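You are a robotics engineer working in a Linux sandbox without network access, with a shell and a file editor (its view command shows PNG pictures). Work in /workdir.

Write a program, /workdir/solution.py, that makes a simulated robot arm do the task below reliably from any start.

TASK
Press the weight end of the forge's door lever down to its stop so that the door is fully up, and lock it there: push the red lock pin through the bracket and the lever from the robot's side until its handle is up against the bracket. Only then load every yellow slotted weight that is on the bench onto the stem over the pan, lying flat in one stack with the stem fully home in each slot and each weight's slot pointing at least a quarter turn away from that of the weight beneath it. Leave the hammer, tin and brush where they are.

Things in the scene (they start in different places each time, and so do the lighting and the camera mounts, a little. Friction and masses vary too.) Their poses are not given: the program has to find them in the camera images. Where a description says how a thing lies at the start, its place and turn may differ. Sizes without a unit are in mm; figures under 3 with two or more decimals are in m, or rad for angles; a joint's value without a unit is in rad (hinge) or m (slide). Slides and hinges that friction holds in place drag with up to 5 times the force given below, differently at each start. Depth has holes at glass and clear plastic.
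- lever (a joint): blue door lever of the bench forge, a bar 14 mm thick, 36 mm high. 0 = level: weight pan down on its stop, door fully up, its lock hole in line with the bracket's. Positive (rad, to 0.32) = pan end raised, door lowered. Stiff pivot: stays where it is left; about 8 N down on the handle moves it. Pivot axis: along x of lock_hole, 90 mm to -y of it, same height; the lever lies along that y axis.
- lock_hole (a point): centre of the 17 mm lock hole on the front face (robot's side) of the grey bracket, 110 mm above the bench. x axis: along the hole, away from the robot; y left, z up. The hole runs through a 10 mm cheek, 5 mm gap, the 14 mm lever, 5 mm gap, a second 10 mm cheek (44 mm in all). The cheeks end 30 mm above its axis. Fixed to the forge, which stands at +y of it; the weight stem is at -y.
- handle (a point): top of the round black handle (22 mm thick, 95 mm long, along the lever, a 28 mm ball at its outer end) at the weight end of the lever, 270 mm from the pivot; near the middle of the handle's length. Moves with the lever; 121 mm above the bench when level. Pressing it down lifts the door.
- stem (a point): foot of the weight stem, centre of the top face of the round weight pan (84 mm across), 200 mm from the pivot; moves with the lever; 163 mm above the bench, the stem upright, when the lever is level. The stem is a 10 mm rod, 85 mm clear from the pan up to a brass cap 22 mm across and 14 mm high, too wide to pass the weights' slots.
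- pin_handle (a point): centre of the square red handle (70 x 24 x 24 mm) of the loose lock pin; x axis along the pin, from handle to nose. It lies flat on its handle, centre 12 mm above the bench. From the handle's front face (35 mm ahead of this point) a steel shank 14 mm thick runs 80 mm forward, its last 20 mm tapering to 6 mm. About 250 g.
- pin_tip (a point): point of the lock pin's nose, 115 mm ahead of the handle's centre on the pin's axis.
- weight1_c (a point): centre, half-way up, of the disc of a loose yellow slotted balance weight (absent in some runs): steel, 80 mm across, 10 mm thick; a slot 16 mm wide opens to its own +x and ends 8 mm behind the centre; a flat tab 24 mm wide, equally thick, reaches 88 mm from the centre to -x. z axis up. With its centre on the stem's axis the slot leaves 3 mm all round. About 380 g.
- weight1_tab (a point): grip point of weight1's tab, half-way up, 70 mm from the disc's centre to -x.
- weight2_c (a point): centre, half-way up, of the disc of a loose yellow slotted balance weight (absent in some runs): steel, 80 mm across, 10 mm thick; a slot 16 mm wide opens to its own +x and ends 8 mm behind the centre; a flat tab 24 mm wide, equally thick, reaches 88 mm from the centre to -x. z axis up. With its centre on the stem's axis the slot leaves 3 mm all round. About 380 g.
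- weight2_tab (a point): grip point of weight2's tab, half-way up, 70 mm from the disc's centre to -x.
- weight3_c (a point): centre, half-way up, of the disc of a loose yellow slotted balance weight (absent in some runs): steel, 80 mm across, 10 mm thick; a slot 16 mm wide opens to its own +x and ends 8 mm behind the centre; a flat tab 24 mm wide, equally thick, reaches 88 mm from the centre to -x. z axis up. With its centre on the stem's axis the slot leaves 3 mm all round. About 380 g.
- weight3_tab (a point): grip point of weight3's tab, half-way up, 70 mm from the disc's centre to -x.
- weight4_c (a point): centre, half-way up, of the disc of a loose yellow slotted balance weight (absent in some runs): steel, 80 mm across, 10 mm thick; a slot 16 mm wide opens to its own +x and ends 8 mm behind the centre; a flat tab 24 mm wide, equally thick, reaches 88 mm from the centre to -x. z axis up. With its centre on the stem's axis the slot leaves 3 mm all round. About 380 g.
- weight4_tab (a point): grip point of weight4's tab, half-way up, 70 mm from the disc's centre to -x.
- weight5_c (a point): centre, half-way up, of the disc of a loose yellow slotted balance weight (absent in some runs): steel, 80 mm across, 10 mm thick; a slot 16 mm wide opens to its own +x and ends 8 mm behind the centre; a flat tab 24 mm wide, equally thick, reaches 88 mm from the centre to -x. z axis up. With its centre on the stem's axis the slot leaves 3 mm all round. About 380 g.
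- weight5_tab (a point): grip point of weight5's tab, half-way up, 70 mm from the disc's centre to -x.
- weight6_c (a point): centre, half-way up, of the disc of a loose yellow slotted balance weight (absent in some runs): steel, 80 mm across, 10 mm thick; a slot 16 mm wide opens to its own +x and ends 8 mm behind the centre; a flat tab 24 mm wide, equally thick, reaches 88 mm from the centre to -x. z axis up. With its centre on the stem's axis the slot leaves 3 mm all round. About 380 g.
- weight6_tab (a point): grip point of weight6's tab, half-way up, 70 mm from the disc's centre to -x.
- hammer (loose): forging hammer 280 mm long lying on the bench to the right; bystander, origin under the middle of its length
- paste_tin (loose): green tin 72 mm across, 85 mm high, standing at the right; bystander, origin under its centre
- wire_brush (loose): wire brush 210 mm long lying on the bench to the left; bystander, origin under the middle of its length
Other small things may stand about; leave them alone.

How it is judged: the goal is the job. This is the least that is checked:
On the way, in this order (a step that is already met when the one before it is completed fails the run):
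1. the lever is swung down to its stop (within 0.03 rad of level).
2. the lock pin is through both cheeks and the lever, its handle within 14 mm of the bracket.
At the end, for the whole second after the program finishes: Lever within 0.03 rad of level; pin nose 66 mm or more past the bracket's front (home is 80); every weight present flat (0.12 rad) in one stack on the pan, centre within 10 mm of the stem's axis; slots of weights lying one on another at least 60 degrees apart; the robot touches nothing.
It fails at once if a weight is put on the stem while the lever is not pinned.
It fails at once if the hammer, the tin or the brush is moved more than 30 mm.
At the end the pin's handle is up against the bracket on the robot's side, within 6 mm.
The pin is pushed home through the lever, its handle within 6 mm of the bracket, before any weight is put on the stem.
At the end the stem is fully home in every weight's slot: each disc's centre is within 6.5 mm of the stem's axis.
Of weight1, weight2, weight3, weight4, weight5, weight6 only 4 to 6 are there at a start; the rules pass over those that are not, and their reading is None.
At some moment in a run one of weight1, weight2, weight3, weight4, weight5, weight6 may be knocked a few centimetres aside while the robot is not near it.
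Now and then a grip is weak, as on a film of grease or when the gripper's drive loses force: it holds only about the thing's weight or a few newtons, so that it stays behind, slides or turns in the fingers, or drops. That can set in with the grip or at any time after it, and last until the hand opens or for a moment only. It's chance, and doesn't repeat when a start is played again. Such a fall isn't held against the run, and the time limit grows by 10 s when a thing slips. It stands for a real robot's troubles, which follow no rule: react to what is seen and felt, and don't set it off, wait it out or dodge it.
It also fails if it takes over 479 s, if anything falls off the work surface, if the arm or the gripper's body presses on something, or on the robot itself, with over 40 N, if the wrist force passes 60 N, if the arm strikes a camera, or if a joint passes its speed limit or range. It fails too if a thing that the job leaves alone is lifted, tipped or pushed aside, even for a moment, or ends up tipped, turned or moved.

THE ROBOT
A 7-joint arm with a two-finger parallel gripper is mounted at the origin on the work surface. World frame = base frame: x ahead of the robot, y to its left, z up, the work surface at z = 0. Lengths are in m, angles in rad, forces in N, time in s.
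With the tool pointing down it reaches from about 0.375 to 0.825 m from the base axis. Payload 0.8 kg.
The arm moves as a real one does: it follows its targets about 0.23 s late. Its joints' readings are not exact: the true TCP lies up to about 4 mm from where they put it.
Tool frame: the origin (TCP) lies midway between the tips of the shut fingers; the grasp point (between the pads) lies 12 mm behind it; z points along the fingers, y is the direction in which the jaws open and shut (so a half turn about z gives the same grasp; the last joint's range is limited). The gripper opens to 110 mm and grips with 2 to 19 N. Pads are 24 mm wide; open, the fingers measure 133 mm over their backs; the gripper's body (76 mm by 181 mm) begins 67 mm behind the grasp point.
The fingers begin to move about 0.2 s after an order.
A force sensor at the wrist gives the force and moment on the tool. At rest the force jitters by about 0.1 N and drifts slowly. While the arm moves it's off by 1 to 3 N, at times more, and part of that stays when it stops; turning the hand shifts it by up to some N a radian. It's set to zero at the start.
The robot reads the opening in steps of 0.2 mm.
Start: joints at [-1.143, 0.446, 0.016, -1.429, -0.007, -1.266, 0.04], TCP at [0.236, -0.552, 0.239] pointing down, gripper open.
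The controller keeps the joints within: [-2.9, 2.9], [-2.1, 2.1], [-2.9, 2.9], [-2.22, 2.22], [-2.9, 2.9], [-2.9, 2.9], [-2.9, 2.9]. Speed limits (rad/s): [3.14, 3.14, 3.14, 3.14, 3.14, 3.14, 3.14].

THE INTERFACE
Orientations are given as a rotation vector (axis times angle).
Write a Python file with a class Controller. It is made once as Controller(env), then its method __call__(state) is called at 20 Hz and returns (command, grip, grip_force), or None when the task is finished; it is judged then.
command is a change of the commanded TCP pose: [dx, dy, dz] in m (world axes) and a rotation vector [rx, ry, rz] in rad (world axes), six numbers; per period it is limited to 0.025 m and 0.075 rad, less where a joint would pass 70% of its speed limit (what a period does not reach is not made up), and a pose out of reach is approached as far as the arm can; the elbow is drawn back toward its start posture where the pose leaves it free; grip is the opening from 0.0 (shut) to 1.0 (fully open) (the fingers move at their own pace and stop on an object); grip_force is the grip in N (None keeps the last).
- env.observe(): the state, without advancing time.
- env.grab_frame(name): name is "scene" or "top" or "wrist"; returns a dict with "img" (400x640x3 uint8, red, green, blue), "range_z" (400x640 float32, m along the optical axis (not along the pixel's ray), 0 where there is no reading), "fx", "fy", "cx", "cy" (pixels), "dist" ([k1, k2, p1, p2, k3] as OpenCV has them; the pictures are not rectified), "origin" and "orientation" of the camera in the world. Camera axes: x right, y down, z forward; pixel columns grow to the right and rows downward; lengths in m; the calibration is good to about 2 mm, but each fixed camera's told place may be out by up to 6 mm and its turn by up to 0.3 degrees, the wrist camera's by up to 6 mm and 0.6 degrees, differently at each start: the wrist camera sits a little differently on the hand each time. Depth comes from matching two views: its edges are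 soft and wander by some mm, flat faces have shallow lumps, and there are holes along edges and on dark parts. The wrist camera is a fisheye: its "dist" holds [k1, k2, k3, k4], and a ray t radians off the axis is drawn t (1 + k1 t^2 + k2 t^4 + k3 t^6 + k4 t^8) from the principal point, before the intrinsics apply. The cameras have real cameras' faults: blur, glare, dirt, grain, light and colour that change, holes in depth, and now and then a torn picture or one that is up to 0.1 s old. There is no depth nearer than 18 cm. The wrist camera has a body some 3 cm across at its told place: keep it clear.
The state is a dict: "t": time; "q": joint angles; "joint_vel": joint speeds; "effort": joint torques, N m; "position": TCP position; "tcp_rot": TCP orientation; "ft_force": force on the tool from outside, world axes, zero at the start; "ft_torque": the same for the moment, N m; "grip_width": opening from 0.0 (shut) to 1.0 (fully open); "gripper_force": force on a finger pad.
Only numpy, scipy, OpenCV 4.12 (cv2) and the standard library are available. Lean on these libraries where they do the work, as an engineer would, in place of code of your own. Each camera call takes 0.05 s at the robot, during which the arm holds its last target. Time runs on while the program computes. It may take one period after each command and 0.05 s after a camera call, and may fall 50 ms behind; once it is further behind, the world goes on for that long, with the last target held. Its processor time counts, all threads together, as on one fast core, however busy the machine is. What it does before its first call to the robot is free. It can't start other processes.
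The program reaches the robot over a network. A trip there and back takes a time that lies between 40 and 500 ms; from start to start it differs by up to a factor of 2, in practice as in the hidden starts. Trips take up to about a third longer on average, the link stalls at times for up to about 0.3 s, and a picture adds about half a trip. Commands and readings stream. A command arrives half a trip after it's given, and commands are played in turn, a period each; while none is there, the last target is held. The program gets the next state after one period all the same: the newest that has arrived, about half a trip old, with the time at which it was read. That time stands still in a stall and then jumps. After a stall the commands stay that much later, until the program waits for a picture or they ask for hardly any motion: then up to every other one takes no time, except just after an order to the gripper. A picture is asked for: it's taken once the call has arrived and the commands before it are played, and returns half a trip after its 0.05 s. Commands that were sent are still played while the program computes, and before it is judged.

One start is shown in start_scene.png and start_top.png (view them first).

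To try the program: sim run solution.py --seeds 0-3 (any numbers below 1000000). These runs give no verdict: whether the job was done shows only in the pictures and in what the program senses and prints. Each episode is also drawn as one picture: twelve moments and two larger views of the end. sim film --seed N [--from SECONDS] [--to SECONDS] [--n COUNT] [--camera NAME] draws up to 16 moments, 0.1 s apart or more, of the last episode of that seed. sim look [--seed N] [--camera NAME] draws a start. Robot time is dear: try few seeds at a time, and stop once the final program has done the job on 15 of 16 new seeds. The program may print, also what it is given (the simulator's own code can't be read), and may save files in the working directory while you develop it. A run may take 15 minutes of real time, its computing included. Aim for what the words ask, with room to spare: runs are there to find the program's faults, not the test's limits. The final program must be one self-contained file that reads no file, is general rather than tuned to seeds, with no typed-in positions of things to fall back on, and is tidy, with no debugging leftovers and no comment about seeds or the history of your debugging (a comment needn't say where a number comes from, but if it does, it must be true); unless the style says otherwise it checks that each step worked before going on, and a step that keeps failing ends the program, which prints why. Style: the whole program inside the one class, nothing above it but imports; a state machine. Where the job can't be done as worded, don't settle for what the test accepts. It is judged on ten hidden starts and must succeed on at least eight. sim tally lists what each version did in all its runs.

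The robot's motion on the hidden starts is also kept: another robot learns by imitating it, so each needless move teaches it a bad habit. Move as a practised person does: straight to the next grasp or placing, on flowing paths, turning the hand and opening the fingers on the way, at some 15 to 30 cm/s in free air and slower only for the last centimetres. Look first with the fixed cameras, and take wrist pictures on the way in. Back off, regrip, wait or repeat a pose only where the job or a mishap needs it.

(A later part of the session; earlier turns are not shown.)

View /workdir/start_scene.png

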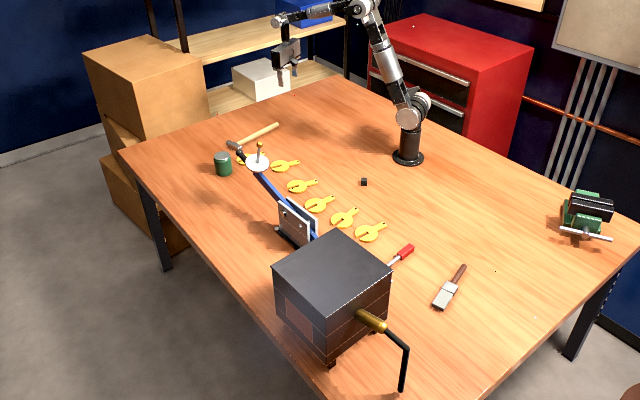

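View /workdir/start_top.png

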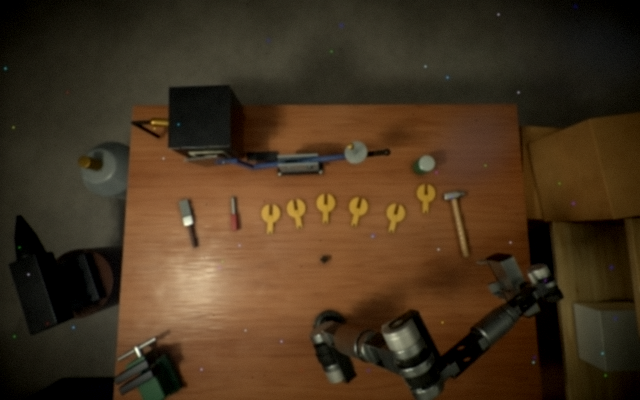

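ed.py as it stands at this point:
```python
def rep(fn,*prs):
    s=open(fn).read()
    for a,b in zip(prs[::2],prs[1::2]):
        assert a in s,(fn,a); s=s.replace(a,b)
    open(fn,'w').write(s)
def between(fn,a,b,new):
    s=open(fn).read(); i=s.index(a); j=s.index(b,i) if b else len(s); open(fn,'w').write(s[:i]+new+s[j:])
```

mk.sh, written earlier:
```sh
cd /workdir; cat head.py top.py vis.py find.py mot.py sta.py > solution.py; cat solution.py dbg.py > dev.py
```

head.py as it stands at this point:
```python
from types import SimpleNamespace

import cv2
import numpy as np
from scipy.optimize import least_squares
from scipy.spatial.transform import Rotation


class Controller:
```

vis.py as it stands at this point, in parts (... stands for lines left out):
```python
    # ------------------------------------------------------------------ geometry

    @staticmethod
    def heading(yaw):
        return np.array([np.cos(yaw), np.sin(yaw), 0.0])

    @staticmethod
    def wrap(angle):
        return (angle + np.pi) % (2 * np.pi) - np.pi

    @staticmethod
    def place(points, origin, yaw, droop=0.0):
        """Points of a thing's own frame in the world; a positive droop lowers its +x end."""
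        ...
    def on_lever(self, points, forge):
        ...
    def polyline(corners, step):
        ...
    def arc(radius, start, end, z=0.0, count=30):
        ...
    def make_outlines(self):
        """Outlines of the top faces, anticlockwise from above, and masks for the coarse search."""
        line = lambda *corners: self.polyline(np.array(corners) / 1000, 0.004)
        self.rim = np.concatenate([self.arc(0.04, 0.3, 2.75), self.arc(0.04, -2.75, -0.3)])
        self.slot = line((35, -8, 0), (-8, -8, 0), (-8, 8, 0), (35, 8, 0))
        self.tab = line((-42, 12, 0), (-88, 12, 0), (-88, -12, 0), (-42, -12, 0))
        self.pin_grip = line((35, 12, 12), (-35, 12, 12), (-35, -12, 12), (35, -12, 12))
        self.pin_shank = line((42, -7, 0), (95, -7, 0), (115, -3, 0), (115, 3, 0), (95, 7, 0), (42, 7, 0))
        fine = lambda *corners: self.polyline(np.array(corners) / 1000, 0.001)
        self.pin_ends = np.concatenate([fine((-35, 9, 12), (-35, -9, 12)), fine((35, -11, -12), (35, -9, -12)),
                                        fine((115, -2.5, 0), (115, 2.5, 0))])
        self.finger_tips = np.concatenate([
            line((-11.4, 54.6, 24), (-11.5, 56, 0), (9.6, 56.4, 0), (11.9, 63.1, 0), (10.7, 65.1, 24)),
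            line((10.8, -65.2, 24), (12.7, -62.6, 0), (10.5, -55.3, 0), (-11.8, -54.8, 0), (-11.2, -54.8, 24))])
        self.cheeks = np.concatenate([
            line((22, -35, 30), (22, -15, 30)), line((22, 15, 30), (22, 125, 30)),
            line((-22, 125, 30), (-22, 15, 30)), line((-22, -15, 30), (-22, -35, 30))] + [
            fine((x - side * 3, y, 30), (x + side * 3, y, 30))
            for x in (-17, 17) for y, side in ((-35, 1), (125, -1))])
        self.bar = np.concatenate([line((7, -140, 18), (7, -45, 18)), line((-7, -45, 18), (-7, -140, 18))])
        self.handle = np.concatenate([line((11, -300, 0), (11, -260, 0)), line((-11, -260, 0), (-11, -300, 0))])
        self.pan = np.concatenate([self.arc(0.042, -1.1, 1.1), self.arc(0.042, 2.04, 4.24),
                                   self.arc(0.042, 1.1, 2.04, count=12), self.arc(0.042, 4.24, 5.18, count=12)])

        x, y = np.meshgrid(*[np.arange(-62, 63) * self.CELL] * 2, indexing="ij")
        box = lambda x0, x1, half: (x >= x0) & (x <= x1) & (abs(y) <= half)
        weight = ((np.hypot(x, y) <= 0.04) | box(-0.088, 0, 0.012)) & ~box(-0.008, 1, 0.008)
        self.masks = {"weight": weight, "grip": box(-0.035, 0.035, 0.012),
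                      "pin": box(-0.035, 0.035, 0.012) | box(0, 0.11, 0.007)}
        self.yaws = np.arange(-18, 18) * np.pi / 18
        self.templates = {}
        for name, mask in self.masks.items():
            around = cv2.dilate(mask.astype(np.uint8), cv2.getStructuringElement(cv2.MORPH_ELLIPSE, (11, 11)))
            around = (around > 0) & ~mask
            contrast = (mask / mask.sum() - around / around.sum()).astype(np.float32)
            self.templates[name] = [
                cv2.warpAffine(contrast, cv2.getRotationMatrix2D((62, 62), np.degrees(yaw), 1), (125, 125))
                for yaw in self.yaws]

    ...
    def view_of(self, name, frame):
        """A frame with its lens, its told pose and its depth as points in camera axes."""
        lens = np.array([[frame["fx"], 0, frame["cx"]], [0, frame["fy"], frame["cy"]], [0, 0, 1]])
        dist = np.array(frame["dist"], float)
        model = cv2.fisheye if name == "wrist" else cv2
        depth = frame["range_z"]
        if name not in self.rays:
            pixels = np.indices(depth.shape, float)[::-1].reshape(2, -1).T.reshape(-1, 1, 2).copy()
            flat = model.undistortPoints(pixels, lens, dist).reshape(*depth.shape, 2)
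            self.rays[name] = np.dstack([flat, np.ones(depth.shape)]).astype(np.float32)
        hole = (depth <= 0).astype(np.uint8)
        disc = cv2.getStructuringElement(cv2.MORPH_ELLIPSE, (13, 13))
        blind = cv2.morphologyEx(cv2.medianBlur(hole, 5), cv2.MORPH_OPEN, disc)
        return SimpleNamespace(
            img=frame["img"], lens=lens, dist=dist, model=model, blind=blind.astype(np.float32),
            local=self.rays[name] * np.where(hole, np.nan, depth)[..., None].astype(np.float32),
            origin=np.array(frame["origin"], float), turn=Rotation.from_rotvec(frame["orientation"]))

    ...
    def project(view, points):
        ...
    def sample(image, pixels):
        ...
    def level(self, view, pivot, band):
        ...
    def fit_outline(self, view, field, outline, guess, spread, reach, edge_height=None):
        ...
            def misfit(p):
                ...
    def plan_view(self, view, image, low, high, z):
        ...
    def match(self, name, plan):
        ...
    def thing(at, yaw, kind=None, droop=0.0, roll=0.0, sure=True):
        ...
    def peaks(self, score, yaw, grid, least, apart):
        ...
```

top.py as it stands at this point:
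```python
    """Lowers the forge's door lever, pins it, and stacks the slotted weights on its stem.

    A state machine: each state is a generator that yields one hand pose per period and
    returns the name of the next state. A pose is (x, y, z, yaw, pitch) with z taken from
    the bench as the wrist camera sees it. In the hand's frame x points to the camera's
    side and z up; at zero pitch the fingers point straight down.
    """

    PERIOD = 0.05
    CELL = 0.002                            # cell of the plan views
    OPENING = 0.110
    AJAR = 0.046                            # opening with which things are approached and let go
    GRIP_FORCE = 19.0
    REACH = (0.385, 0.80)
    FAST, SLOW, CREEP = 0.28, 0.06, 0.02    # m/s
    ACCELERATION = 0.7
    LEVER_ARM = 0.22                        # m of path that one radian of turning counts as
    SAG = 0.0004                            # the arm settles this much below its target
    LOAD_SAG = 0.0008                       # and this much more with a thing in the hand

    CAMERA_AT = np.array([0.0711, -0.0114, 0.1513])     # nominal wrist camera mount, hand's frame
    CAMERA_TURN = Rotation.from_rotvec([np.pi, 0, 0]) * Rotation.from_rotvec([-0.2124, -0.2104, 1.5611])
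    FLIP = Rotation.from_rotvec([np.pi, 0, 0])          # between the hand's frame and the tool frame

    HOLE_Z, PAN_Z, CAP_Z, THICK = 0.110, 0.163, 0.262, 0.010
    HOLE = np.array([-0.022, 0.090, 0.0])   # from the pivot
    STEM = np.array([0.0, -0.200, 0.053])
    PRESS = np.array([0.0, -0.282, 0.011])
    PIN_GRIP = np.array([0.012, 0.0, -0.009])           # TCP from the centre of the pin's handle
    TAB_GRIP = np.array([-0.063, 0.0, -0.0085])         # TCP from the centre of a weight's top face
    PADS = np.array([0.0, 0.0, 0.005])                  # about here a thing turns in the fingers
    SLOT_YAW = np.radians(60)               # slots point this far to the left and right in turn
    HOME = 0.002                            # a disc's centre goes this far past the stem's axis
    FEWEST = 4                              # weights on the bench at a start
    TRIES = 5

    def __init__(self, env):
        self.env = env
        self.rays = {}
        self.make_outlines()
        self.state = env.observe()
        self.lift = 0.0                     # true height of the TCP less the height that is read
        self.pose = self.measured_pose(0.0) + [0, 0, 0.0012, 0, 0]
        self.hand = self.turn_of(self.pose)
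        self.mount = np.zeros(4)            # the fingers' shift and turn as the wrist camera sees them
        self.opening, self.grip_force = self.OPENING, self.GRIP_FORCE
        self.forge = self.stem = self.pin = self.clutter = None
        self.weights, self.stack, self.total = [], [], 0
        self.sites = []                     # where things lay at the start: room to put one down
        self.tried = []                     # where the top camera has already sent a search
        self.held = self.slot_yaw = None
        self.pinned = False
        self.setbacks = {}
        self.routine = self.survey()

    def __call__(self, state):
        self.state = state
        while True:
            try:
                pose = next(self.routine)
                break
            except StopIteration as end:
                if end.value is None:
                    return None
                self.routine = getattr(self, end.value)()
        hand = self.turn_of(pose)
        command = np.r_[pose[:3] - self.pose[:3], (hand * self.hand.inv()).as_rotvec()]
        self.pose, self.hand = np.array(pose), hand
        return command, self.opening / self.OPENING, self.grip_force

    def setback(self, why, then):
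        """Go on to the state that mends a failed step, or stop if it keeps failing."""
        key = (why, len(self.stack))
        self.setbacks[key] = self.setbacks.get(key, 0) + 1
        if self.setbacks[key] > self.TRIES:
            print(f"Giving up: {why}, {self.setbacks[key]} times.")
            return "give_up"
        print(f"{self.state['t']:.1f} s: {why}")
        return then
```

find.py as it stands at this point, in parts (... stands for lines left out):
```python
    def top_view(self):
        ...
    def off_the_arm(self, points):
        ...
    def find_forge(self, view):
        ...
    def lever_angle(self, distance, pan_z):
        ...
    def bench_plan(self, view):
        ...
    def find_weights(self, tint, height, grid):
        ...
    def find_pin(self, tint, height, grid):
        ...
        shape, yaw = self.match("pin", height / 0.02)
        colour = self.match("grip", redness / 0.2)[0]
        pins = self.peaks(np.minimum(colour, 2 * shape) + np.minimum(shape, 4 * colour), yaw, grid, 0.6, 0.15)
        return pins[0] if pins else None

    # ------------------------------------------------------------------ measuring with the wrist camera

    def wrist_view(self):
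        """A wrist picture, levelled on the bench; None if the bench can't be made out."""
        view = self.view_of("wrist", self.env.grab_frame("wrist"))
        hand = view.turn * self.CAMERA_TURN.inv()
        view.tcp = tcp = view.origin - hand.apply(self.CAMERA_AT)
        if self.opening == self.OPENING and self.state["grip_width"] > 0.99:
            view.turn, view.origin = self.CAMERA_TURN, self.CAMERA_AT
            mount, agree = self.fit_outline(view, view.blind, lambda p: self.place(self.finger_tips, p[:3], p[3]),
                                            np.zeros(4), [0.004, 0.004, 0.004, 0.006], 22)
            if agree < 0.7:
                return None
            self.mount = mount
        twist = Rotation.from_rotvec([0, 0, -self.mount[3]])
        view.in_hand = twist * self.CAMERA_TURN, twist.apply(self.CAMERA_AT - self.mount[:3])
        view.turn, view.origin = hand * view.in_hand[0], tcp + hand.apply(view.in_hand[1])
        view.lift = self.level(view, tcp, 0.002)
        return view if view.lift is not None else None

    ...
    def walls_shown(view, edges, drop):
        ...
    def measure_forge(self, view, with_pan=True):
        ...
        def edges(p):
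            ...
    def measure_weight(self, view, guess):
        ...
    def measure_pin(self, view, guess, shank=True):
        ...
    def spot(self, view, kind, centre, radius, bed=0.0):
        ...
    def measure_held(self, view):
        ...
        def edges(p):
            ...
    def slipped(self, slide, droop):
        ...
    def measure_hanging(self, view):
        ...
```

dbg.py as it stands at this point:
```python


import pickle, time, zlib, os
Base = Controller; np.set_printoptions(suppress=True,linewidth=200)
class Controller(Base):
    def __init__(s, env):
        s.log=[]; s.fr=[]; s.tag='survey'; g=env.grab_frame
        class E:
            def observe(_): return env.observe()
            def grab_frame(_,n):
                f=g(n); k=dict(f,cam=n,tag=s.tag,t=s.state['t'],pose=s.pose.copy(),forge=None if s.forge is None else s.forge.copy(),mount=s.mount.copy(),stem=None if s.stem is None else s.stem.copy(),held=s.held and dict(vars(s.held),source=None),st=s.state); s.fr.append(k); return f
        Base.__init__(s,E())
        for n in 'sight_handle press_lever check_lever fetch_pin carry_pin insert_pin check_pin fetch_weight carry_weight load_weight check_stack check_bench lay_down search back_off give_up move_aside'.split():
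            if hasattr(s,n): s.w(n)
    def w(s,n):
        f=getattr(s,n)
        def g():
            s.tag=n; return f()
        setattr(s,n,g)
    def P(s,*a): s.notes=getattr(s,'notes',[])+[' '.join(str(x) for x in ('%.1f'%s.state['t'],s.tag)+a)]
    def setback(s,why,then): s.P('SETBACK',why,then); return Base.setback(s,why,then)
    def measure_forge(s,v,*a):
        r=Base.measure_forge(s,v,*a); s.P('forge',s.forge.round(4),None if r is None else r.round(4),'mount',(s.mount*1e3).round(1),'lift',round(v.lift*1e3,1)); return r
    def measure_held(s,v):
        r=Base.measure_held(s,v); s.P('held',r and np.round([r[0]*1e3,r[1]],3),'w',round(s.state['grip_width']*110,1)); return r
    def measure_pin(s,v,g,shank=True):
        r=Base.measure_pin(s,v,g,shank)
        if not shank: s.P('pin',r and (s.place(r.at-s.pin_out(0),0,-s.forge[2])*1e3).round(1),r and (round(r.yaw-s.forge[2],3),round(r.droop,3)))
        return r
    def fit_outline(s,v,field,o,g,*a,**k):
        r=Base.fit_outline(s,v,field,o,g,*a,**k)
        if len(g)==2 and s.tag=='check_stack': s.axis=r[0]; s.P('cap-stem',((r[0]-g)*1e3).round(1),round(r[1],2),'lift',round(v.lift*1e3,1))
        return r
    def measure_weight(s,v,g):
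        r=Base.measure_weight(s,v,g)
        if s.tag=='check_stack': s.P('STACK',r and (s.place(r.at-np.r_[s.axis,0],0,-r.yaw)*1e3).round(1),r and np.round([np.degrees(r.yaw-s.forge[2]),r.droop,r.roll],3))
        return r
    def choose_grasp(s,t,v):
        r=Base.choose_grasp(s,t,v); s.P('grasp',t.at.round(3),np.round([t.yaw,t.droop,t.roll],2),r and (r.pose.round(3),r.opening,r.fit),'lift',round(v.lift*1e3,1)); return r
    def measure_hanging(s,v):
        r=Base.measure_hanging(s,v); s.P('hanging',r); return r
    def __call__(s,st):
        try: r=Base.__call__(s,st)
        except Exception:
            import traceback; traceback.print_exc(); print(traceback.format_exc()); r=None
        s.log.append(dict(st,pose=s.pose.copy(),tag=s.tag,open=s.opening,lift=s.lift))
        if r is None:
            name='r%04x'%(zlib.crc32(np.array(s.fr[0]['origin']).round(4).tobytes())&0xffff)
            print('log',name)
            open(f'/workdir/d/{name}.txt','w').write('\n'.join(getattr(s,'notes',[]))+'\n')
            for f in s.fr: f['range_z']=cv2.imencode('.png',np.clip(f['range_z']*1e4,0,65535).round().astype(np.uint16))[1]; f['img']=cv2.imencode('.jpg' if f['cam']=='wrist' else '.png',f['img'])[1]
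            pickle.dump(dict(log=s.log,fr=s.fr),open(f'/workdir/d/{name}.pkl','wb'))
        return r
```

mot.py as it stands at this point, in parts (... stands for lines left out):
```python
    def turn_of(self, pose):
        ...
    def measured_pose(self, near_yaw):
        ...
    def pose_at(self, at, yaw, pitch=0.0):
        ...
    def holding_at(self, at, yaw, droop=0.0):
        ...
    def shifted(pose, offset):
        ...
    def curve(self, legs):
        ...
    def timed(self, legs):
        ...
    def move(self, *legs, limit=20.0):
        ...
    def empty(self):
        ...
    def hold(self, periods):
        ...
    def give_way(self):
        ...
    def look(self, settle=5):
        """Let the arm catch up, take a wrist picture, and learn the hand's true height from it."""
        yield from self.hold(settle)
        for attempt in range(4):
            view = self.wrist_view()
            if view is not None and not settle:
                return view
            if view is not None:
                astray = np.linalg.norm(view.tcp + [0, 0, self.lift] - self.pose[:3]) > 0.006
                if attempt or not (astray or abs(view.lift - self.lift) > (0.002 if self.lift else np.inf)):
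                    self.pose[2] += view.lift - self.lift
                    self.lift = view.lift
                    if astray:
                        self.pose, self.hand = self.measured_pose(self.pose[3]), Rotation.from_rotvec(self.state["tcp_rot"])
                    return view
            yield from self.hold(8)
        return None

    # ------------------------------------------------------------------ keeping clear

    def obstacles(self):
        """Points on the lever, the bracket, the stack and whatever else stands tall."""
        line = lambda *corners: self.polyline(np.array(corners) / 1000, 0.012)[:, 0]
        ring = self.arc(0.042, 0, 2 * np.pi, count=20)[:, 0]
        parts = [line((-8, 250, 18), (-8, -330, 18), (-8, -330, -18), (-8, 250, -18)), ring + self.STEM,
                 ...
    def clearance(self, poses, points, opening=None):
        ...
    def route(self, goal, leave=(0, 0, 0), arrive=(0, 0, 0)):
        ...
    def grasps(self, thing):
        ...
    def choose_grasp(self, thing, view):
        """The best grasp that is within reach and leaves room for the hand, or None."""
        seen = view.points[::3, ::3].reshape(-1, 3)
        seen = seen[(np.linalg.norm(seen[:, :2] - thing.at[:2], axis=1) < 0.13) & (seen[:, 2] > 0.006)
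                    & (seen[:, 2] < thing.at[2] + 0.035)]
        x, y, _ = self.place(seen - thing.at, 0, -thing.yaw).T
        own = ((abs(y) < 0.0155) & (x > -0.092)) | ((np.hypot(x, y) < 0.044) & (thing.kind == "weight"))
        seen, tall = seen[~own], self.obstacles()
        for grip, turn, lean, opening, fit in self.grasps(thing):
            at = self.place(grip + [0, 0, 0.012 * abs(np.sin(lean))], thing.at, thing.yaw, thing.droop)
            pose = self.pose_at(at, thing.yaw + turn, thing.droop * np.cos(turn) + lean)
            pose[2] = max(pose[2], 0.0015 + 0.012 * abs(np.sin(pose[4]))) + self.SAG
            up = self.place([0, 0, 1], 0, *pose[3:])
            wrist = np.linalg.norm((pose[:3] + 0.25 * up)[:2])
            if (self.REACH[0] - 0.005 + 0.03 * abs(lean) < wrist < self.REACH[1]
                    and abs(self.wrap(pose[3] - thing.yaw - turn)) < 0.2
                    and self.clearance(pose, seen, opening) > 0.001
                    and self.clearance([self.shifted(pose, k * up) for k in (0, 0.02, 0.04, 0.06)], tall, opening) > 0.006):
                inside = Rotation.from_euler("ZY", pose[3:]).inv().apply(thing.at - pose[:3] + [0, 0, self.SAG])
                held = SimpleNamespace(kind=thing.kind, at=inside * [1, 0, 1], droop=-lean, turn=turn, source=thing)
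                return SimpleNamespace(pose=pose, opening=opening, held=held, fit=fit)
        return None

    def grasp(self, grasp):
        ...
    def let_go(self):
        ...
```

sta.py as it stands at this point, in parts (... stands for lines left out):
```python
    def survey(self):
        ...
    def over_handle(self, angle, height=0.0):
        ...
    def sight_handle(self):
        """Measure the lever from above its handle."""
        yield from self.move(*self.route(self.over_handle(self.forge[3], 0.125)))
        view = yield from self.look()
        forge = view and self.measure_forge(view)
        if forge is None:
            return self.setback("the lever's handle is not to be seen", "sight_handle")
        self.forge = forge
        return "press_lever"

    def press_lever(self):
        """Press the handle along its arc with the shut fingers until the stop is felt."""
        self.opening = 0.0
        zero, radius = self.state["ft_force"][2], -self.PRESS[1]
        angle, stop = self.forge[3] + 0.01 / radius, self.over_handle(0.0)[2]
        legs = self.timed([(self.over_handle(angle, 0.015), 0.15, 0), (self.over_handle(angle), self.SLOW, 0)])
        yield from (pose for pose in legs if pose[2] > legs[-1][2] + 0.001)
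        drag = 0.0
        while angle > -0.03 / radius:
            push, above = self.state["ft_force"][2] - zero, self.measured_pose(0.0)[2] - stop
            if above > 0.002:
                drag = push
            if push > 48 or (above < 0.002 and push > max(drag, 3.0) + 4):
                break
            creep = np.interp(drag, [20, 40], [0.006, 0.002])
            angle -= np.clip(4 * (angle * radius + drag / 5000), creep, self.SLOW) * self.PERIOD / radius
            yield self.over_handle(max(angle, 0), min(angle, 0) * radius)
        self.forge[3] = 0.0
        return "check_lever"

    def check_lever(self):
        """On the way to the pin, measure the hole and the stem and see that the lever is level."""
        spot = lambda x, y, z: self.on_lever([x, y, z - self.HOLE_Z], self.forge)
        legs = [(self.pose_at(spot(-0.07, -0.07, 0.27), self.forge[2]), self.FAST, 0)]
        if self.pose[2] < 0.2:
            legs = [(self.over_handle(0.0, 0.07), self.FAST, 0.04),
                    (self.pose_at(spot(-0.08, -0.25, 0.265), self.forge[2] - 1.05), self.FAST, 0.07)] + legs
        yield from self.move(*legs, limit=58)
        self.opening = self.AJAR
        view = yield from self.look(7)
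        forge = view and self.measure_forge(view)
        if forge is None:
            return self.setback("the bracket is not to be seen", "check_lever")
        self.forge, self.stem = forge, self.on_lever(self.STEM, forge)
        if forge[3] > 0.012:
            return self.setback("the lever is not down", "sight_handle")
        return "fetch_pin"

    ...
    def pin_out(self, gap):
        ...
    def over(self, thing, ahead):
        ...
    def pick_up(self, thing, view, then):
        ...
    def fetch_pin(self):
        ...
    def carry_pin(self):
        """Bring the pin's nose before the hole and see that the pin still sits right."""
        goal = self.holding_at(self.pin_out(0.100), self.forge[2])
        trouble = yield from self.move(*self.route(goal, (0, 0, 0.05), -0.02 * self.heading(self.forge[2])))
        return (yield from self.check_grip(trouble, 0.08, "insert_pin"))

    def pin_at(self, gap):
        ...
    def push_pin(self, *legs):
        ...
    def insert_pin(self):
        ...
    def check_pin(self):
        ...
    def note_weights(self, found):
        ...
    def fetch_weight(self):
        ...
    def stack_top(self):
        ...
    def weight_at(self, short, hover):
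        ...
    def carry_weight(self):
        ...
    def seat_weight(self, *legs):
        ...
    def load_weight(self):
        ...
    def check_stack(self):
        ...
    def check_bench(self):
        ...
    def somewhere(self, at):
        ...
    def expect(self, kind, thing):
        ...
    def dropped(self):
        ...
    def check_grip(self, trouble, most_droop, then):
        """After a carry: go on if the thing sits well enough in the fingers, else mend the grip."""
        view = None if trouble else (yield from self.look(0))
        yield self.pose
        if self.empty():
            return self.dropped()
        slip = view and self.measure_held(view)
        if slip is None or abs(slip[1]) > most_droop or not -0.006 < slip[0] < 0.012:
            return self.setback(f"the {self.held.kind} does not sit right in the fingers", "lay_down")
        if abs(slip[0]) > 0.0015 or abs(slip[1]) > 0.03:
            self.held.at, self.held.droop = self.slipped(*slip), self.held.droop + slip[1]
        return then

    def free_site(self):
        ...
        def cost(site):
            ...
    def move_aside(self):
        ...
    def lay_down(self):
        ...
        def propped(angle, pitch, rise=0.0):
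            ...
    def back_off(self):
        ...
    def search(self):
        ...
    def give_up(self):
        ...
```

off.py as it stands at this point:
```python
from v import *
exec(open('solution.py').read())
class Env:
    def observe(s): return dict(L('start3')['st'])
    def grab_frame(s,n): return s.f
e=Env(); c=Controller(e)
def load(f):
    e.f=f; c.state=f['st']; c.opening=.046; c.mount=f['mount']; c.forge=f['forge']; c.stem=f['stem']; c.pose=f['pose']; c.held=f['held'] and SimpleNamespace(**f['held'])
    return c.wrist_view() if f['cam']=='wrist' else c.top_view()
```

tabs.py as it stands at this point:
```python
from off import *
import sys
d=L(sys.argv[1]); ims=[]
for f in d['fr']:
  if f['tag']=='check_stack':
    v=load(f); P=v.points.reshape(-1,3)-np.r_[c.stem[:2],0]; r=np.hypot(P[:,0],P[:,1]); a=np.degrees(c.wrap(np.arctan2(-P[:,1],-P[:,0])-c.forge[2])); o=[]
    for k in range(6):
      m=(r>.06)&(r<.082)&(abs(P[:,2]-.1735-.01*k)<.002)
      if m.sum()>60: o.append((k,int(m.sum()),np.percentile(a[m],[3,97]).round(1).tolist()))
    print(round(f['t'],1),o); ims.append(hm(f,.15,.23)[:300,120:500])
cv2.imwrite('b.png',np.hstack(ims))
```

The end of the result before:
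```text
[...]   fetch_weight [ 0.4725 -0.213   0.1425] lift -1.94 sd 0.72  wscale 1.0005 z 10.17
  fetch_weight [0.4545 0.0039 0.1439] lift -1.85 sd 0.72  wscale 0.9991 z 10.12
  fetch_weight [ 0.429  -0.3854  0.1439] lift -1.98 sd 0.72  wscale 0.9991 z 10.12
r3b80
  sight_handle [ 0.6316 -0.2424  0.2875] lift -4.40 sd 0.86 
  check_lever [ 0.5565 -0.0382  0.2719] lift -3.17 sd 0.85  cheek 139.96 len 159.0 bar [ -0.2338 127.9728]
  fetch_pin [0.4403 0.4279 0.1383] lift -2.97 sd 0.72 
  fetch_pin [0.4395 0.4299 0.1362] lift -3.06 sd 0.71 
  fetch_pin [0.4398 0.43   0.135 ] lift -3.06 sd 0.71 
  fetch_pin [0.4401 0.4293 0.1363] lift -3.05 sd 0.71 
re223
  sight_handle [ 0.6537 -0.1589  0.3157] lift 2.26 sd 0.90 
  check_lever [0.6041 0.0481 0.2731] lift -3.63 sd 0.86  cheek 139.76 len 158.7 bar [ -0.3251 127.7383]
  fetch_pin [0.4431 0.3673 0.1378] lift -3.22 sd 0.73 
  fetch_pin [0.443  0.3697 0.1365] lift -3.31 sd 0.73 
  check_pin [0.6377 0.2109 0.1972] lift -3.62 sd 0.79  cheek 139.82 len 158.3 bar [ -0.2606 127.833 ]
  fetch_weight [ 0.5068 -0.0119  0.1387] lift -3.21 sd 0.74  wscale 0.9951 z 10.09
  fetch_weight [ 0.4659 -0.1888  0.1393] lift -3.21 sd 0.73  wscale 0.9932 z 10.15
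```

```bash
cd /workdir; python3 - <<'E'
from ed import *
rep('head.py',"from scipy.optimize","from scipy.ndimage import distance_transform_edt\nfrom scipy.optimize")
between('vis.py',"        hole = (depth","    @staticmethod\n    def project",'''        hole = depth <= 0
        disc = cv2.getStructuringElement(cv2.MORPH_ELLIPSE, (13, 13))
        blind = cv2.morphologyEx(cv2.medianBlur(hole.astype(np.uint8), 5), cv2.MORPH_OPEN, disc)
        nearest = distance_transform_edt(hole, return_distances=False, return_indices=True)
        depth = np.where(blind, np.nan, depth[tuple(nearest)] * (self.depth_scale if name == "wrist" else 1))
        return SimpleNamespace(
            frame=frame, img=frame["img"], lens=lens, dist=dist, model=model, blind=blind.astype(np.float32),
            local=self.rays[name] * depth[..., None].astype(np.float32),
            origin=np.array(frame["origin"], float), turn=Rotation.from_rotvec(frame["orientation"]))

''')
rep('vis.py','"""A frame with its lens, its told pose and its depth as points in camera axes."""','''"""A frame with its lens, its told pose and its depth as points in camera axes.

        Small holes in the depth are filled; large ones, left by things too near, make the blind mask.
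        """''',
"(-11.2, -54.8, 24))])","(-11.2, -54.8, 24))])\n        self.finger_tips[..., 2] -= 0.0011",
'''np.concatenate([fine((-35, 9, 12), (-35, -9, 12)), fine((35, -11, -12), (35, -9, -12)),
                                        fine((115, -2.5, 0), (115, 2.5, 0))])''',"np.concatenate([fine((35, -11, -12), (35, -8, -12)), fine((115, -2, 0), (115, 2, 0))])")
rep('top.py',"        self.opening, self.grip_force =","        self.depth_scale = 1.0\n        self.opening, self.grip_force =","-0.0085]) ","-0.009])  ")
rep('find.py','''    def wrist_view(self):''','''    def wrist_view(self, frame):''','self.view_of("wrist", self.env.grab_frame("wrist"))','self.view_of("wrist", frame)')
between('find.py',"    def measure_forge","    def measure_weight",'''    def measure_forge(self, view, bracket):
        """The forge's pose fitted to the edges of the pan and of the bracket or the handle, or None."""
        forge, agree = self.forge.copy(), 0.0
        points = view.points[::2, ::2].reshape(-1, 3)
        # Each part: its outline, whether it moves with the lever, the depth of its wall, and of the cut.
        parts = [(self.pan[:60] + self.STEM, 1, 0.006, 0.08), (self.pan[60:] + self.STEM, 1, 0.006, 0.018)]
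        parts += [(self.cheeks, 0, 0.02, 0.02), (self.bar, 1, 0.036, 0.06)] if bracket else [(self.handle, 1, 0.0, 0.05)]
        cuts = np.concatenate([np.full(len(part[0]), part[3]) for part in parts])
        tops = lambda p: [self.on_lever(outline, np.r_[p, forge[3] * moves]) for outline, moves, _, _ in parts]
        edges = lambda p: np.concatenate([self.walls_shown(view, top, part[2]) for top, part in zip(tops(p), parts)])
        for reach in (24, 8):
            turn = Rotation.from_euler("ZX", [forge[2], -forge[3]]).as_matrix()
            local = (points - self.on_lever(self.STEM, forge)) @ turn
            above_pan = local[(np.hypot(local[:, 0], local[:, 1]) < 0.035) & (abs(local[:, 2]) < 0.02), 2]
            if len(above_pan) < 30:
                return None
            forge[3] += np.median(above_pan) / -self.STEM[1]
            forge[:3], agree = self.fit_outline(view, view.height, edges, forge[:3], [0.01, 0.01, 0.01 if bracket else 0.003],
                                                reach, np.concatenate(tops(forge[:3]))[:, 0, 2] - cuts)
        return forge if agree > 0.6 else None

    def rescaled(self, view):
        """The view again, with the depth scaled so that the cheeks have their known height."""
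        x, y, z = (self.place(view.points.reshape(-1, 3) - np.r_[self.forge[:2], 0], 0, -self.forge[2])).T
        height = self.HOLE_Z + 0.03
        tops = z[(abs(abs(x) - 0.017) < 0.003) & (abs(y - 0.045) < 0.07) & (abs(z - height) < 0.003)]
        if len(tops) > 200:
            self.depth_scale *= height / np.median(tops)
        return self.wrist_view(view.frame)

''')
rep('mot.py',"self.wrist_view()",'self.wrist_view(self.env.grab_frame("wrist"))',"""                    self.pose[2] += view.lift - self.lift
                    self.lift = view.lift
""","                    self.learn_height(view)\n","""    # ------------------------------------------------------------------ keeping""","""    def learn_height(self, view):
        self.pose[2] += view.lift - self.lift
        self.lift = view.lift

    # ------------------------------------------------------------------ keeping""","max(pose[2], 0.0015 +","max(pose[2], 0.001 +")
rep('sta.py',"""self.measure_forge(view)
        if forge is None:
            return self.setback("the lever's""","""self.measure_forge(view, bracket=False)
        if forge is None:
            return self.setback("the lever's""","""        forge = view and self.measure_forge(view)
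        if forge is None:
            return self.setback("the bracket is not to be seen", "check_lever")
""","""        forge = view and self.measure_forge(view, bracket=True)
        if forge is not None:
            self.forge, view = forge, self.rescaled(view)
            forge = self.measure_forge(view, bracket=True)
        if forge is None:
            return self.setback("the bracket is not to be seen", "check_lever")
        self.learn_height(view)
""","""        if abs(slip[0]) > 0.0015 or abs(slip[1]) > 0.03:
            self.held.at, self.held.droop = self.slipped(*slip), self.held.droop + slip[1]
""","""        slide, droop = slip[0], slip[1] * (self.held.kind == "weight")   # the thin pin shows its droop too faintly
        if abs(slide) > 0.0015 or abs(droop) > 0.03:
            self.held.at, self.held.droop = self.slipped(slide, droop), self.held.droop + droop
""","trouble, 0.08,","trouble, 0.13,","if above > 0.002:","if above > 0.003:","above < 0.002 and","above < 0.003 and")
rep('dbg.py',"def measure_forge(s,v,*a):\n        r=Base.measure_forge(s,v,*a)","def measure_forge(s,v,**a):\n        r=Base.measure_forge(s,v,**a)","mount=s.mount.copy(),","mount=s.mount.copy(),scale=s.depth_scale,","'mount',(s","'scale',round(s.depth_scale,4),'mount',(s")
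rep('off.py',"c.wrist_view()","c.wrist_view(f)","c.mount=f['mount'];","c.mount=f['mount']; c.depth_scale=f.get('scale',1.);")
E
sh mk.sh; cat > t9.py <<'E'
from off import *
import time
for n in ('r862c','r3b80','re223','r1e43'):
  d=L(n); print(n); k=1.
  for f in d['fr'][1:]:
    f['scale']=k
    if f['tag']=='sight_handle':
      load(f); c.opening=.11; t=time.time(); v=c.wrist_view(f); t=time.time()-t; m=c.mount.copy(); fo=c.measure_forge(v,False); print('  h',m*1e3,v.lift*1e3,fo,t)
      continue
    f['mount']=m; v=load(f)
    if f['tag']=='check_lever':
      c.forge=c.measure_forge(v,True); v=c.rescaled(v); k=c.depth_scale; fo=c.measure_forge(v,True); stem=c.on_lever(c.STEM,fo); print('  b',k,v.lift*1e3,fo)
    if f['tag']=='carry_pin': print('  pin',np.array(c.measure_held(v)))
    if f['tag']=='carry_weight': print('  w',np.array(c.measure_held(v)))
    if f['tag']=='check_stack':
      cap=c.arc(.011,0,2*np.pi,c.CAP_Z); a,g=c.fit_outline(v,v.blind,lambda p:cap+[p[0],p[1],0],stem[:2],[.004,.004],20); print('  cap',(a-stem[:2])*1e3,round(f['pose'][3],1),v.lift*1e3)
E
python3 t9.py; python3 tabs.py re223
```

View /workdir/b.png

```text
r862c
  h [-4.1794 -2.2657  1.3071  5.011 ] -0.40441616991992946 [ 0.663   0.0677 -0.0969  0.2765] 0.03006601333618164
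  b 0.9956649109183595 -2.316183773349106 [ 0.6641  0.0702 -0.1048  0.0003]
  pin [0.0001 0.022 ]
  w [-0.0001  0.0011]
  cap [ 2.0733 -0.4567] 0.8 -2.337822960793757
  w [0.0004 0.0375]
  cap [ 1.0632 -0.8916] -1.0 -2.3843643779111567
  w [0.0009 0.0077]
  cap [ 2.0388 -0.3445] 0.8 -2.402138493989072
  w [ 0.0004 -0.0045]
  cap [ 0.9218 -0.7759] -1.0 -2.419844228297067
r3b80
  h [-0.5404 -0.6913  2.1723 -3.9396] -2.224515600951041 [0.6255 0.0336 0.0194 0.147 ] 0.02341938018798828
  b 0.9998157342697344 -2.16169125540081 [0.6267 0.0356 0.0152 0.0002]
  pin [-0.0013 -0.0575]
  pin [-0.002  -0.0575]
  pin [-0.0009 -0.04  ]
  pin [-0.0013 -0.034 ]
  pin [-0.0012 -0.0278]
  pin [-0.0015 -0.0321]
re223
  h [-0.0986 -0.7835 -4.9893 -7.1044] -2.7221135213666483 [ 0.6795  0.1131 -0.0763  0.235 ] 0.023746490478515625
  b 1.000968017255202 -2.1268413883055577 [ 0.682   0.1169 -0.0761  0.0003]
  pin [-0.0009 -0.0403]
  pin [-0.001  -0.0335]
  w [0.0003 0.03  ]
  cap [-0.5195 -1.2888] -1.1 -2.2002556882995403
  w [0.0002 0.0724]
  cap [-1.1465 -0.7607] 1.0 -2.1758444590200727
  w [0.0014 0.0428]
  cap [-0.5052 -1.3204] -1.1 -2.229116044872976
  w [-0.0003  0.0335]
  cap [-1.4047 -0.6119] 1.0 -2.1891885461821476
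  w [0.0005 0.0354]
  cap [-0.4615 -1.2976] -1.1 -2.2194595754574102
  w [-0.0004  0.1207]
  cap [-1.4187 -0.712 ] 1.0 -2.1933981919573857
r1e43
  h [-3.3045  3.4936 -0.2068 -1.1599] -3.4120809244101236 [0.626  0.1658 0.093  0.1826] 0.025799036026000977
  h [-3.2085  3.6685 -0.0006 -0.4354] -3.2303010561037557 [0.6261 0.1656 0.0926 0.183 ] 0.027465343475341797
  h [-3.1344  4.0695 -0.1824  1.5565] -3.423501380066594 [0.6272 0.1659 0.086  0.1828] 0.024866819381713867
  h [-3.3153  3.6348  0.2509 -0.5355] -2.9765437740441443 [0.6266 0.1658 0.0904 0.183 ] 0.021854877471923828
  h [-3.1301  3.9116  0.2686  1.2797] -2.985525321606966 [0.6265 0.1658 0.0892 0.1828] 0.023865222930908203
  h [-3.2935  3.9366  0.0021 -2.4306] -3.2407855757983173 [0.6251 0.1656 0.0957 0.1828] 0.02606034278869629
48.9 [(0, 1049, [-69.8, -52.9])]
59.6 [(0, 1587, [-69.2, -52.4]), (1, 1034, [51.8, 68.4])]
75.8 [(1, 1539, [53.3, 70.1]), (2, 1054, [-69.9, -53.2])]
87.0 [(2, 1646, [-69.0, -51.6]), (3, 1056, [52.1, 68.6])]
98.5 [(3, 1574, [53.2, 70.2]), (4, 1040, [-69.5, -53.1])]
110.5 [(4, 1563, [-68.8, -51.5]), (5, 982, [51.9, 68.1])]
```

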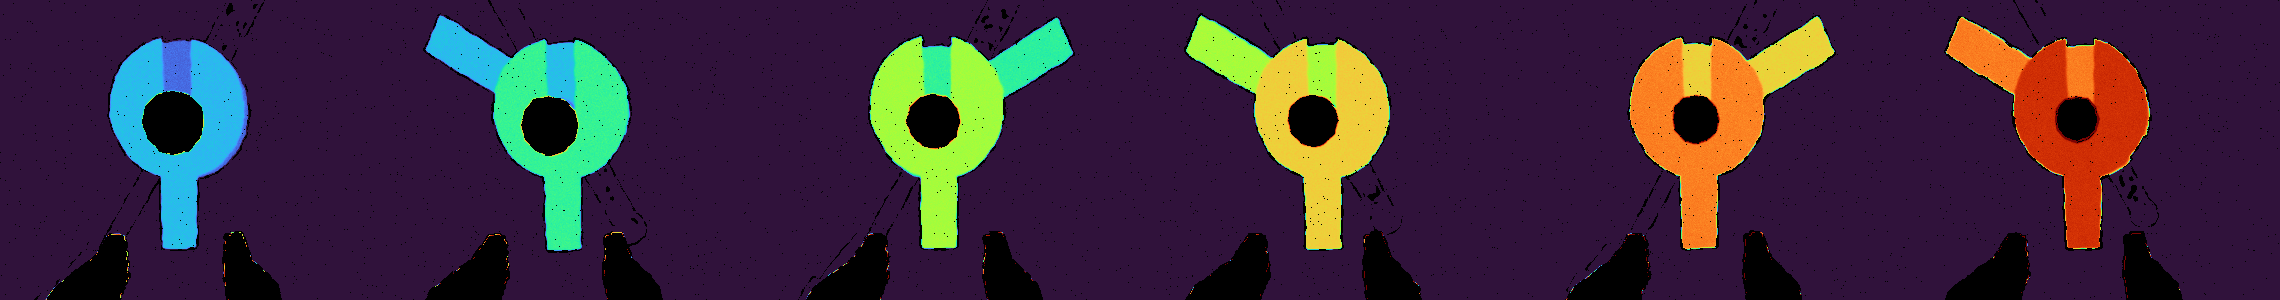

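```bash
cd /workdir; cat > go.sh <<'E'
cd /workdir; sh mk.sh; mkdir -p d/old; mv d/r*.txt d/old/ 2>/dev/null; sim run dev.py --seeds $1 | grep -v drawn; tail -n 200 d/r*.txt | sed 's/np.float64//g; s/array//g' | grep -Ev "${2:-zzzz}"
E
sh go.sh 1-3,5
```

```text
seed 1: ran (86.58 s, 1.56 s of it while the program computed)
  peaks (forces smoothed over 0.04 s; joint_speed as a share of its limit): {'wrist_N': 25.14, 'joint_speed': 0.39}
  printed:
    Done: lever pinned, 5 weights on the stem.
    log r1e43
seed 2: ran (86.95 s, 1.77 s of it while the program computed)
  peaks (forces smoothed over 0.04 s; joint_speed as a share of its limit): {'wrist_N': 22.96, 'joint_speed': 0.41}
  printed:
    71.2 s: the weight lies awkwardly
    Done: lever pinned, 5 weights on the stem.
    log rc095
seed 3: ran (81.62 s, 1.51 s of it while the program computed)
  peaks (forces smoothed over 0.04 s; joint_speed as a share of its limit): {'wrist_N': 21.1, 'joint_speed': 0.39}
  printed:
    Done: lever pinned, 5 weights on the stem.
    log r3b80
seed 5: ran (70.63 s, 1.4 s of it while the program computed)
  peaks (forces smoothed over 0.04 s; joint_speed as a share of its limit): {'wrist_N': 22.28, 'joint_speed': 0.37}
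  printed:
    Done: lever pinned, 4 weights on the stem.
    log rffc8
4 run
==> d/r1e43.txt <==
4.2 sight_handle forge [0.6209 0.1684 0.0907 0.1802] [0.6261 0.1658 0.0916 0.183 ] scale 1.0 mount [-3.1  3.6  0.8 -3.6] lift -2.4
11.9 check_lever forge [0.6261 0.1658 0.0916 0.    ] [ 0.6266  0.1678  0.0911 -0.0006] scale 1.0 mount [-3.1  3.6  0.8 -3.6] lift -2.3
11.9 check_lever forge [ 0.6266  0.1678  0.0911 -0.0006] [0.6266 0.1678 0.0911 0.0001] scale 1.0008 mount [-3.1  3.6  0.8 -3.6] lift -2.0
14.9 fetch_pin grasp [0.465 0.373 0.012] [ 0.3 -0.   0. ] (([ 0.477,  0.377,  0.003,  0.297, -0.002]), 0.046, True) lift -1.7
19.6 carry_pin held [-0.866 -0.072] w 23.9
23.5 check_pin pin [ 1.4  0.3 -4.5] ((0.003), (-0.077))
26.6 fetch_weight grasp [ 0.57  -0.153  0.01 ] [-0.16 -0.    0.  ] (([ 0.508, -0.143,  0.001, -0.16 , -0.001]), 0.046, True) lift -1.8
32.1 carry_weight held [0.083 0.051] w 23.9
35.1 check_stack cap-stem [ 0.9 -0.6] 1.0 lift -2.0
35.1 check_stack STACK [  1.4   0.7 172.9] [60.49  -0.001  0.003]
38.2 fetch_weight grasp [0.523 0.079 0.01 ] [-0.34  0.   -0.  ] (([ 0.464,  0.1  ,  0.001, -0.344,  0.001]), 0.046, True) lift -1.7
43.5 carry_weight held [ 0.221 -0.002] w 23.9
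46.4 check_stack cap-stem [-0.4 -0.6] 1.0 lift -2.0
46.4 check_stack STACK [  2.4   1.3 183. ] [-59.778   0.002  -0.001]
49.9 fetch_weight grasp [ 0.431 -0.241  0.01 ] [ 0.43 -0.   -0.  ] (([ 0.374, -0.267,  0.001,  0.426, -0.   ]), 0.046, True) lift -1.6
55.3 carry_weight held [-0.877  0.03 ] w 23.9
58.3 check_stack cap-stem [0.4 0.2] 1.0 lift -2.0
58.3 check_stack STACK [  0.7  -0.2 192.9] [60.611  0.    -0.003]
61.5 fetch_weight grasp [0.442 0.292 0.01 ] [ 0.09 -0.    0.  ] (([ 0.379,  0.287,  0.001,  0.093, -0.001]), 0.046, True) lift -1.6
67.6 carry_weight held [0.163 0.009] w 23.9
70.6 check_stack cap-stem [-0.5 -0.3] 1.0 lift -2.1
70.6 check_stack STACK [  2.5   2.1 202.9] [-59.53    0.001   0.003]
74.0 fetch_weight grasp [ 0.562 -0.436  0.01 ] [-0.1 -0.   0. ] (([ 0.499, -0.429,  0.001, -0.101, -0.   ]), 0.046, True) lift -1.9
79.8 carry_weight held [-0.546 -0.009] w 23.9
82.8 check_stack cap-stem [0.2 0.2] 1.0 lift -2.1
82.8 check_stack STACK [  0.9  -0.4 212.9] [59.821 -0.     0.001]

==> d/r3b80.txt <==
3.9 sight_handle forge [0.6263 0.0365 0.031  0.141 ] [0.6256 0.0336 0.0188 0.1471] scale 1.0 mount [-0.6 -0.7  2.3 -3.1] lift -2.1
10.8 check_lever forge [0.6256 0.0336 0.0188 0.    ] [0.6267 0.0354 0.0144 0.0005] scale 1.0 mount [-0.6 -0.7  2.3 -3.1] lift -2.0
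10.8 check_lever forge [0.6267 0.0354 0.0144 0.0005] [0.6267 0.0354 0.0145 0.0009] scale 1.0005 mount [-0.6 -0.7  2.3 -3.1] lift -1.8
14.0 fetch_pin grasp [0.422 0.433 0.012] [-0.02  0.    0.  ] (([ 0.434,  0.433,  0.003, -0.022,  0.002]), 0.046, True) lift -1.6
19.0 carry_pin held [-1.   -0.08] w 23.9
22.8 check_pin pin [ 1.6  0.3 -4.3] ((-0.007), (-0.078))
25.1 fetch_weight grasp [ 0.538 -0.149  0.01 ] [-0.31  0.   -0.  ] (([ 0.478, -0.13 ,  0.002, -0.312,  0.001]), 0.046, True) lift -1.6
29.7 carry_weight held [ 0.244 -0.001] w 23.9
32.7 check_stack cap-stem [ 0.4 -0.7] 1.0 lift -1.8
32.7 check_stack STACK [  1.5   0.3 173.1] [-59.863   0.001  -0.001]
35.0 fetch_weight grasp [ 0.504 -0.02   0.01 ] [-0.11  0.   -0.  ] (([ 0.441, -0.013,  0.002, -0.112,  0.   ]), 0.046, True) lift -1.5
40.5 carry_weight held [ 1.031 -0.009] w 23.9
43.5 check_stack cap-stem [0.6 0.1] 1.0 lift -1.8
43.5 check_stack STACK [  1.9  -0.5 183.1] [60.428  0.001 -0.001]
46.1 fetch_weight grasp [ 0.531 -0.37   0.01 ] [0.05 0.   0.  ] (([ 0.468, -0.373,  0.002,  0.055,  0.   ]), 0.046, True) lift -1.8
51.5 carry_weight held [-0.137  0.021] w 23.9
54.5 check_stack cap-stem [-0.3 -0.2] 1.0 lift -1.8
54.5 check_stack STACK [  2.4   1.  193.1] [-59.961  -0.      0.005]
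57.2 fetch_weight grasp [0.477 0.097 0.01 ] [-0.32  0.    0.  ] (([ 0.417,  0.117,  0.002, -0.32 ,  0.   ]), 0.046, True) lift -1.5
63.0 carry_weight held [1.004 0.001] w 23.9
66.0 check_stack cap-stem [0.3 0.2] 1.0 lift -1.8
66.0 check_stack STACK [  2.1  -0.3 203.1] [60.68   0.001  0.002]
69.6 fetch_weight grasp [0.479 0.33  0.01 ] [-0.22 -0.    0.  ] (([ 0.417,  0.343,  0.001, -0.217, -0.   ]), 0.046, True) lift -1.6
75.6 carry_weight held [ 1.145 -0.005] w 23.9
78.6 check_stack cap-stem [-0.3 -0.1] 1.0 lift -1.9
78.6 check_stack STACK [  2.8   1.3 213.1] [-60.108   0.      0.003]

==> d/rc095.txt <==
3.9 sight_handle forge [ 0.6111  0.093  -0.0711  0.2302] [ 0.6121  0.0902 -0.0835  0.2348] scale 1.0 mount [-5.2 -1.4 -1.3 -8.1] lift -1.9
11.3 check_lever forge [ 0.6121  0.0902 -0.0835  0.    ] [ 0.6124  0.0928 -0.0838  0.0009] scale 1.0 mount [-5.2 -1.4 -1.3 -8.1] lift -1.8
11.3 check_lever forge [ 0.6124  0.0928 -0.0838  0.0009] [ 0.6124  0.0928 -0.0838  0.0006] scale 0.9997 mount [-5.2 -1.4 -1.3 -8.1] lift -2.0
14.2 fetch_pin grasp [0.506 0.338 0.012] [0.29 0.01 0.  ] (([0.518, 0.342, 0.003, 0.285, 0.005]), 0.046, True) lift -1.8
18.8 carry_pin held [-0.459 -0.088] w 23.9
22.6 check_pin pin [ 0.6  0.1 -4.4] ((-0.005), (-0.084))
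24.8 fetch_weight grasp [0.517 0.003 0.01 ] [-0.06  0.   -0.  ] (([ 0.454,  0.007,  0.002, -0.064,  0.001]), 0.046, True) lift -1.7
29.8 carry_weight held [0.171 0.004] w 23.9
32.9 check_stack cap-stem [ 0.4 -1.1] 1.0 lift -2.0
32.9 check_stack STACK [  1.5   1.3 173.1] [-59.469   0.001  -0.002]
35.6 fetch_weight grasp [ 0.463 -0.165  0.01 ] [-0.05 -0.    0.  ] (([ 0.4  , -0.162,  0.002, -0.051, -0.   ]), 0.046, True) lift -1.7
40.5 carry_weight held [ 0.034 -0.004] w 23.9
43.5 check_stack cap-stem [0.9 0.1] 1.0 lift -2.0
43.5 check_stack STACK [  1.5   0.3 183.1] [59.938 -0.001  0.002]
45.8 fetch_weight grasp [ 0.531 -0.264  0.01 ] [ 0.16  0.   -0.  ] (([ 0.468, -0.274,  0.002,  0.162,  0.003]), 0.046, True) lift -1.8
51.6 carry_weight held [-0.137 -0.004] w 23.9
54.6 check_stack cap-stem [-0.5 -0.4] 1.0 lift -2.0
54.6 check_stack STACK [  2.2   1.1 193.1] [-60.133   0.002   0.   ]
57.9 fetch_weight grasp [ 0.572 -0.376  0.01 ] [0.39 0.   0.  ] (([ 0.514, -0.4  ,  0.002,  0.391,  0.001]), 0.046, True) lift -1.9
62.7 carry_weight held [ 1.057 -0.01 ] w 23.9
65.7 check_stack cap-stem [0.5 0.2] 1.0 lift -2.0
65.7 check_stack STACK [  2.3   0.2 203.1] [60.165 -0.     0.003]
68.9 fetch_weight grasp [0.479 0.228 0.01 ] [-0.36 -0.    0.  ] (([ 0.479,  0.228,  0.001, -0.357, -0.   ]), 0.096, False) lift -1.7
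71.2 fetch_weight SETBACK the weight lies awkwardly move_aside
75.0 fetch_weight grasp [0.506 0.335 0.01 ] [0.35 0.   0.  ] (([0.447, 0.313, 0.002, 0.353, 0.002]), 0.046, True) lift -1.8
80.8 carry_weight held [ 0.298 -0.003] w 23.9
83.8 check_stack cap-stem [-0.5  0. ] 1.0 lift -2.0
83.8 check_stack STACK [  2.7   2.4 213. ] [-59.633   0.      0.002]

==> d/rffc8.txt <==
3.9 sight_handle forge [ 0.6418  0.0839 -0.0513  0.1359] [ 0.6448  0.0867 -0.0423  0.1427] scale 1.0 mount [ 3.4 -2.1 -3.  -8.8] lift -1.5
10.9 check_lever forge [ 0.6448  0.0867 -0.0423  0.    ] [ 0.6454  0.0886 -0.0438  0.0015] scale 1.0 mount [ 3.4 -2.1 -3.  -8.8] lift -1.4
10.9 check_lever forge [ 0.6454  0.0886 -0.0438  0.0015] [ 0.6455  0.0887 -0.0438  0.0002] scale 0.9984 mount [ 3.4 -2.1 -3.  -8.8] lift -2.1
13.8 fetch_pin grasp [0.448 0.384 0.012] [-0.27 -0.    0.  ] (([ 0.459,  0.381,  0.003, -0.275, -0.001]), 0.046, True) lift -1.9
18.6 carry_pin held [-1.359 -0.06 ] w 23.9
22.4 check_pin pin [ 1.2  0.  -4.3] ((-0.002), (-0.082))
24.6 fetch_weight grasp [ 0.514 -0.018  0.01 ] [-0.48  0.    0.  ] (([ 0.458,  0.011,  0.002, -0.478,  0.001]), 0.046, True) lift -1.8
29.3 carry_weight held [0.048 0.01 ] w 23.9
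32.3 check_stack cap-stem [ 0.4 -0.7] 1.0 lift -2.1
32.3 check_stack STACK [  1.7   0.9 173. ] [-59.529   0.001   0.003]
35.4 fetch_weight grasp [ 0.452 -0.35   0.01 ] [0.12 0.   0.  ] (([ 0.39 , -0.357,  0.001,  0.117,  0.001]), 0.046, True) lift -1.9
40.5 carry_weight held [ 0.086 -0.002] w 23.9
43.5 check_stack cap-stem [ 0.4 -0.4] 1.0 lift -2.1
43.5 check_stack STACK [  1.7   0.  183. ] [59.928 -0.     0.002]
46.6 fetch_weight grasp [0.458 0.18  0.01 ] [ 0.09  0.   -0.  ] (([0.396, 0.175, 0.002, 0.086, 0.   ]), 0.046, True) lift -1.8
51.9 carry_weight held [ 0.685 -0.006] w 23.9
54.8 check_stack cap-stem [-0.2  0. ] 1.0 lift -2.2
54.8 check_stack STACK [  2.9   1.1 193.1] [-59.79   -0.     -0.002]
57.9 fetch_weight grasp [0.515 0.278 0.01 ] [-0.17  0.   -0.01] (([ 0.453,  0.288,  0.002, -0.165,  0.   ]), 0.046, True) lift -1.8
64.5 carry_weight held [ 0.558 -0.005] w 23.9
67.5 check_stack cap-stem [0.2 0. ] 1.0 lift -2.2
67.5 check_stack STACK [  2.2  -0.7 203. ] [60.572  0.    -0.002]
```

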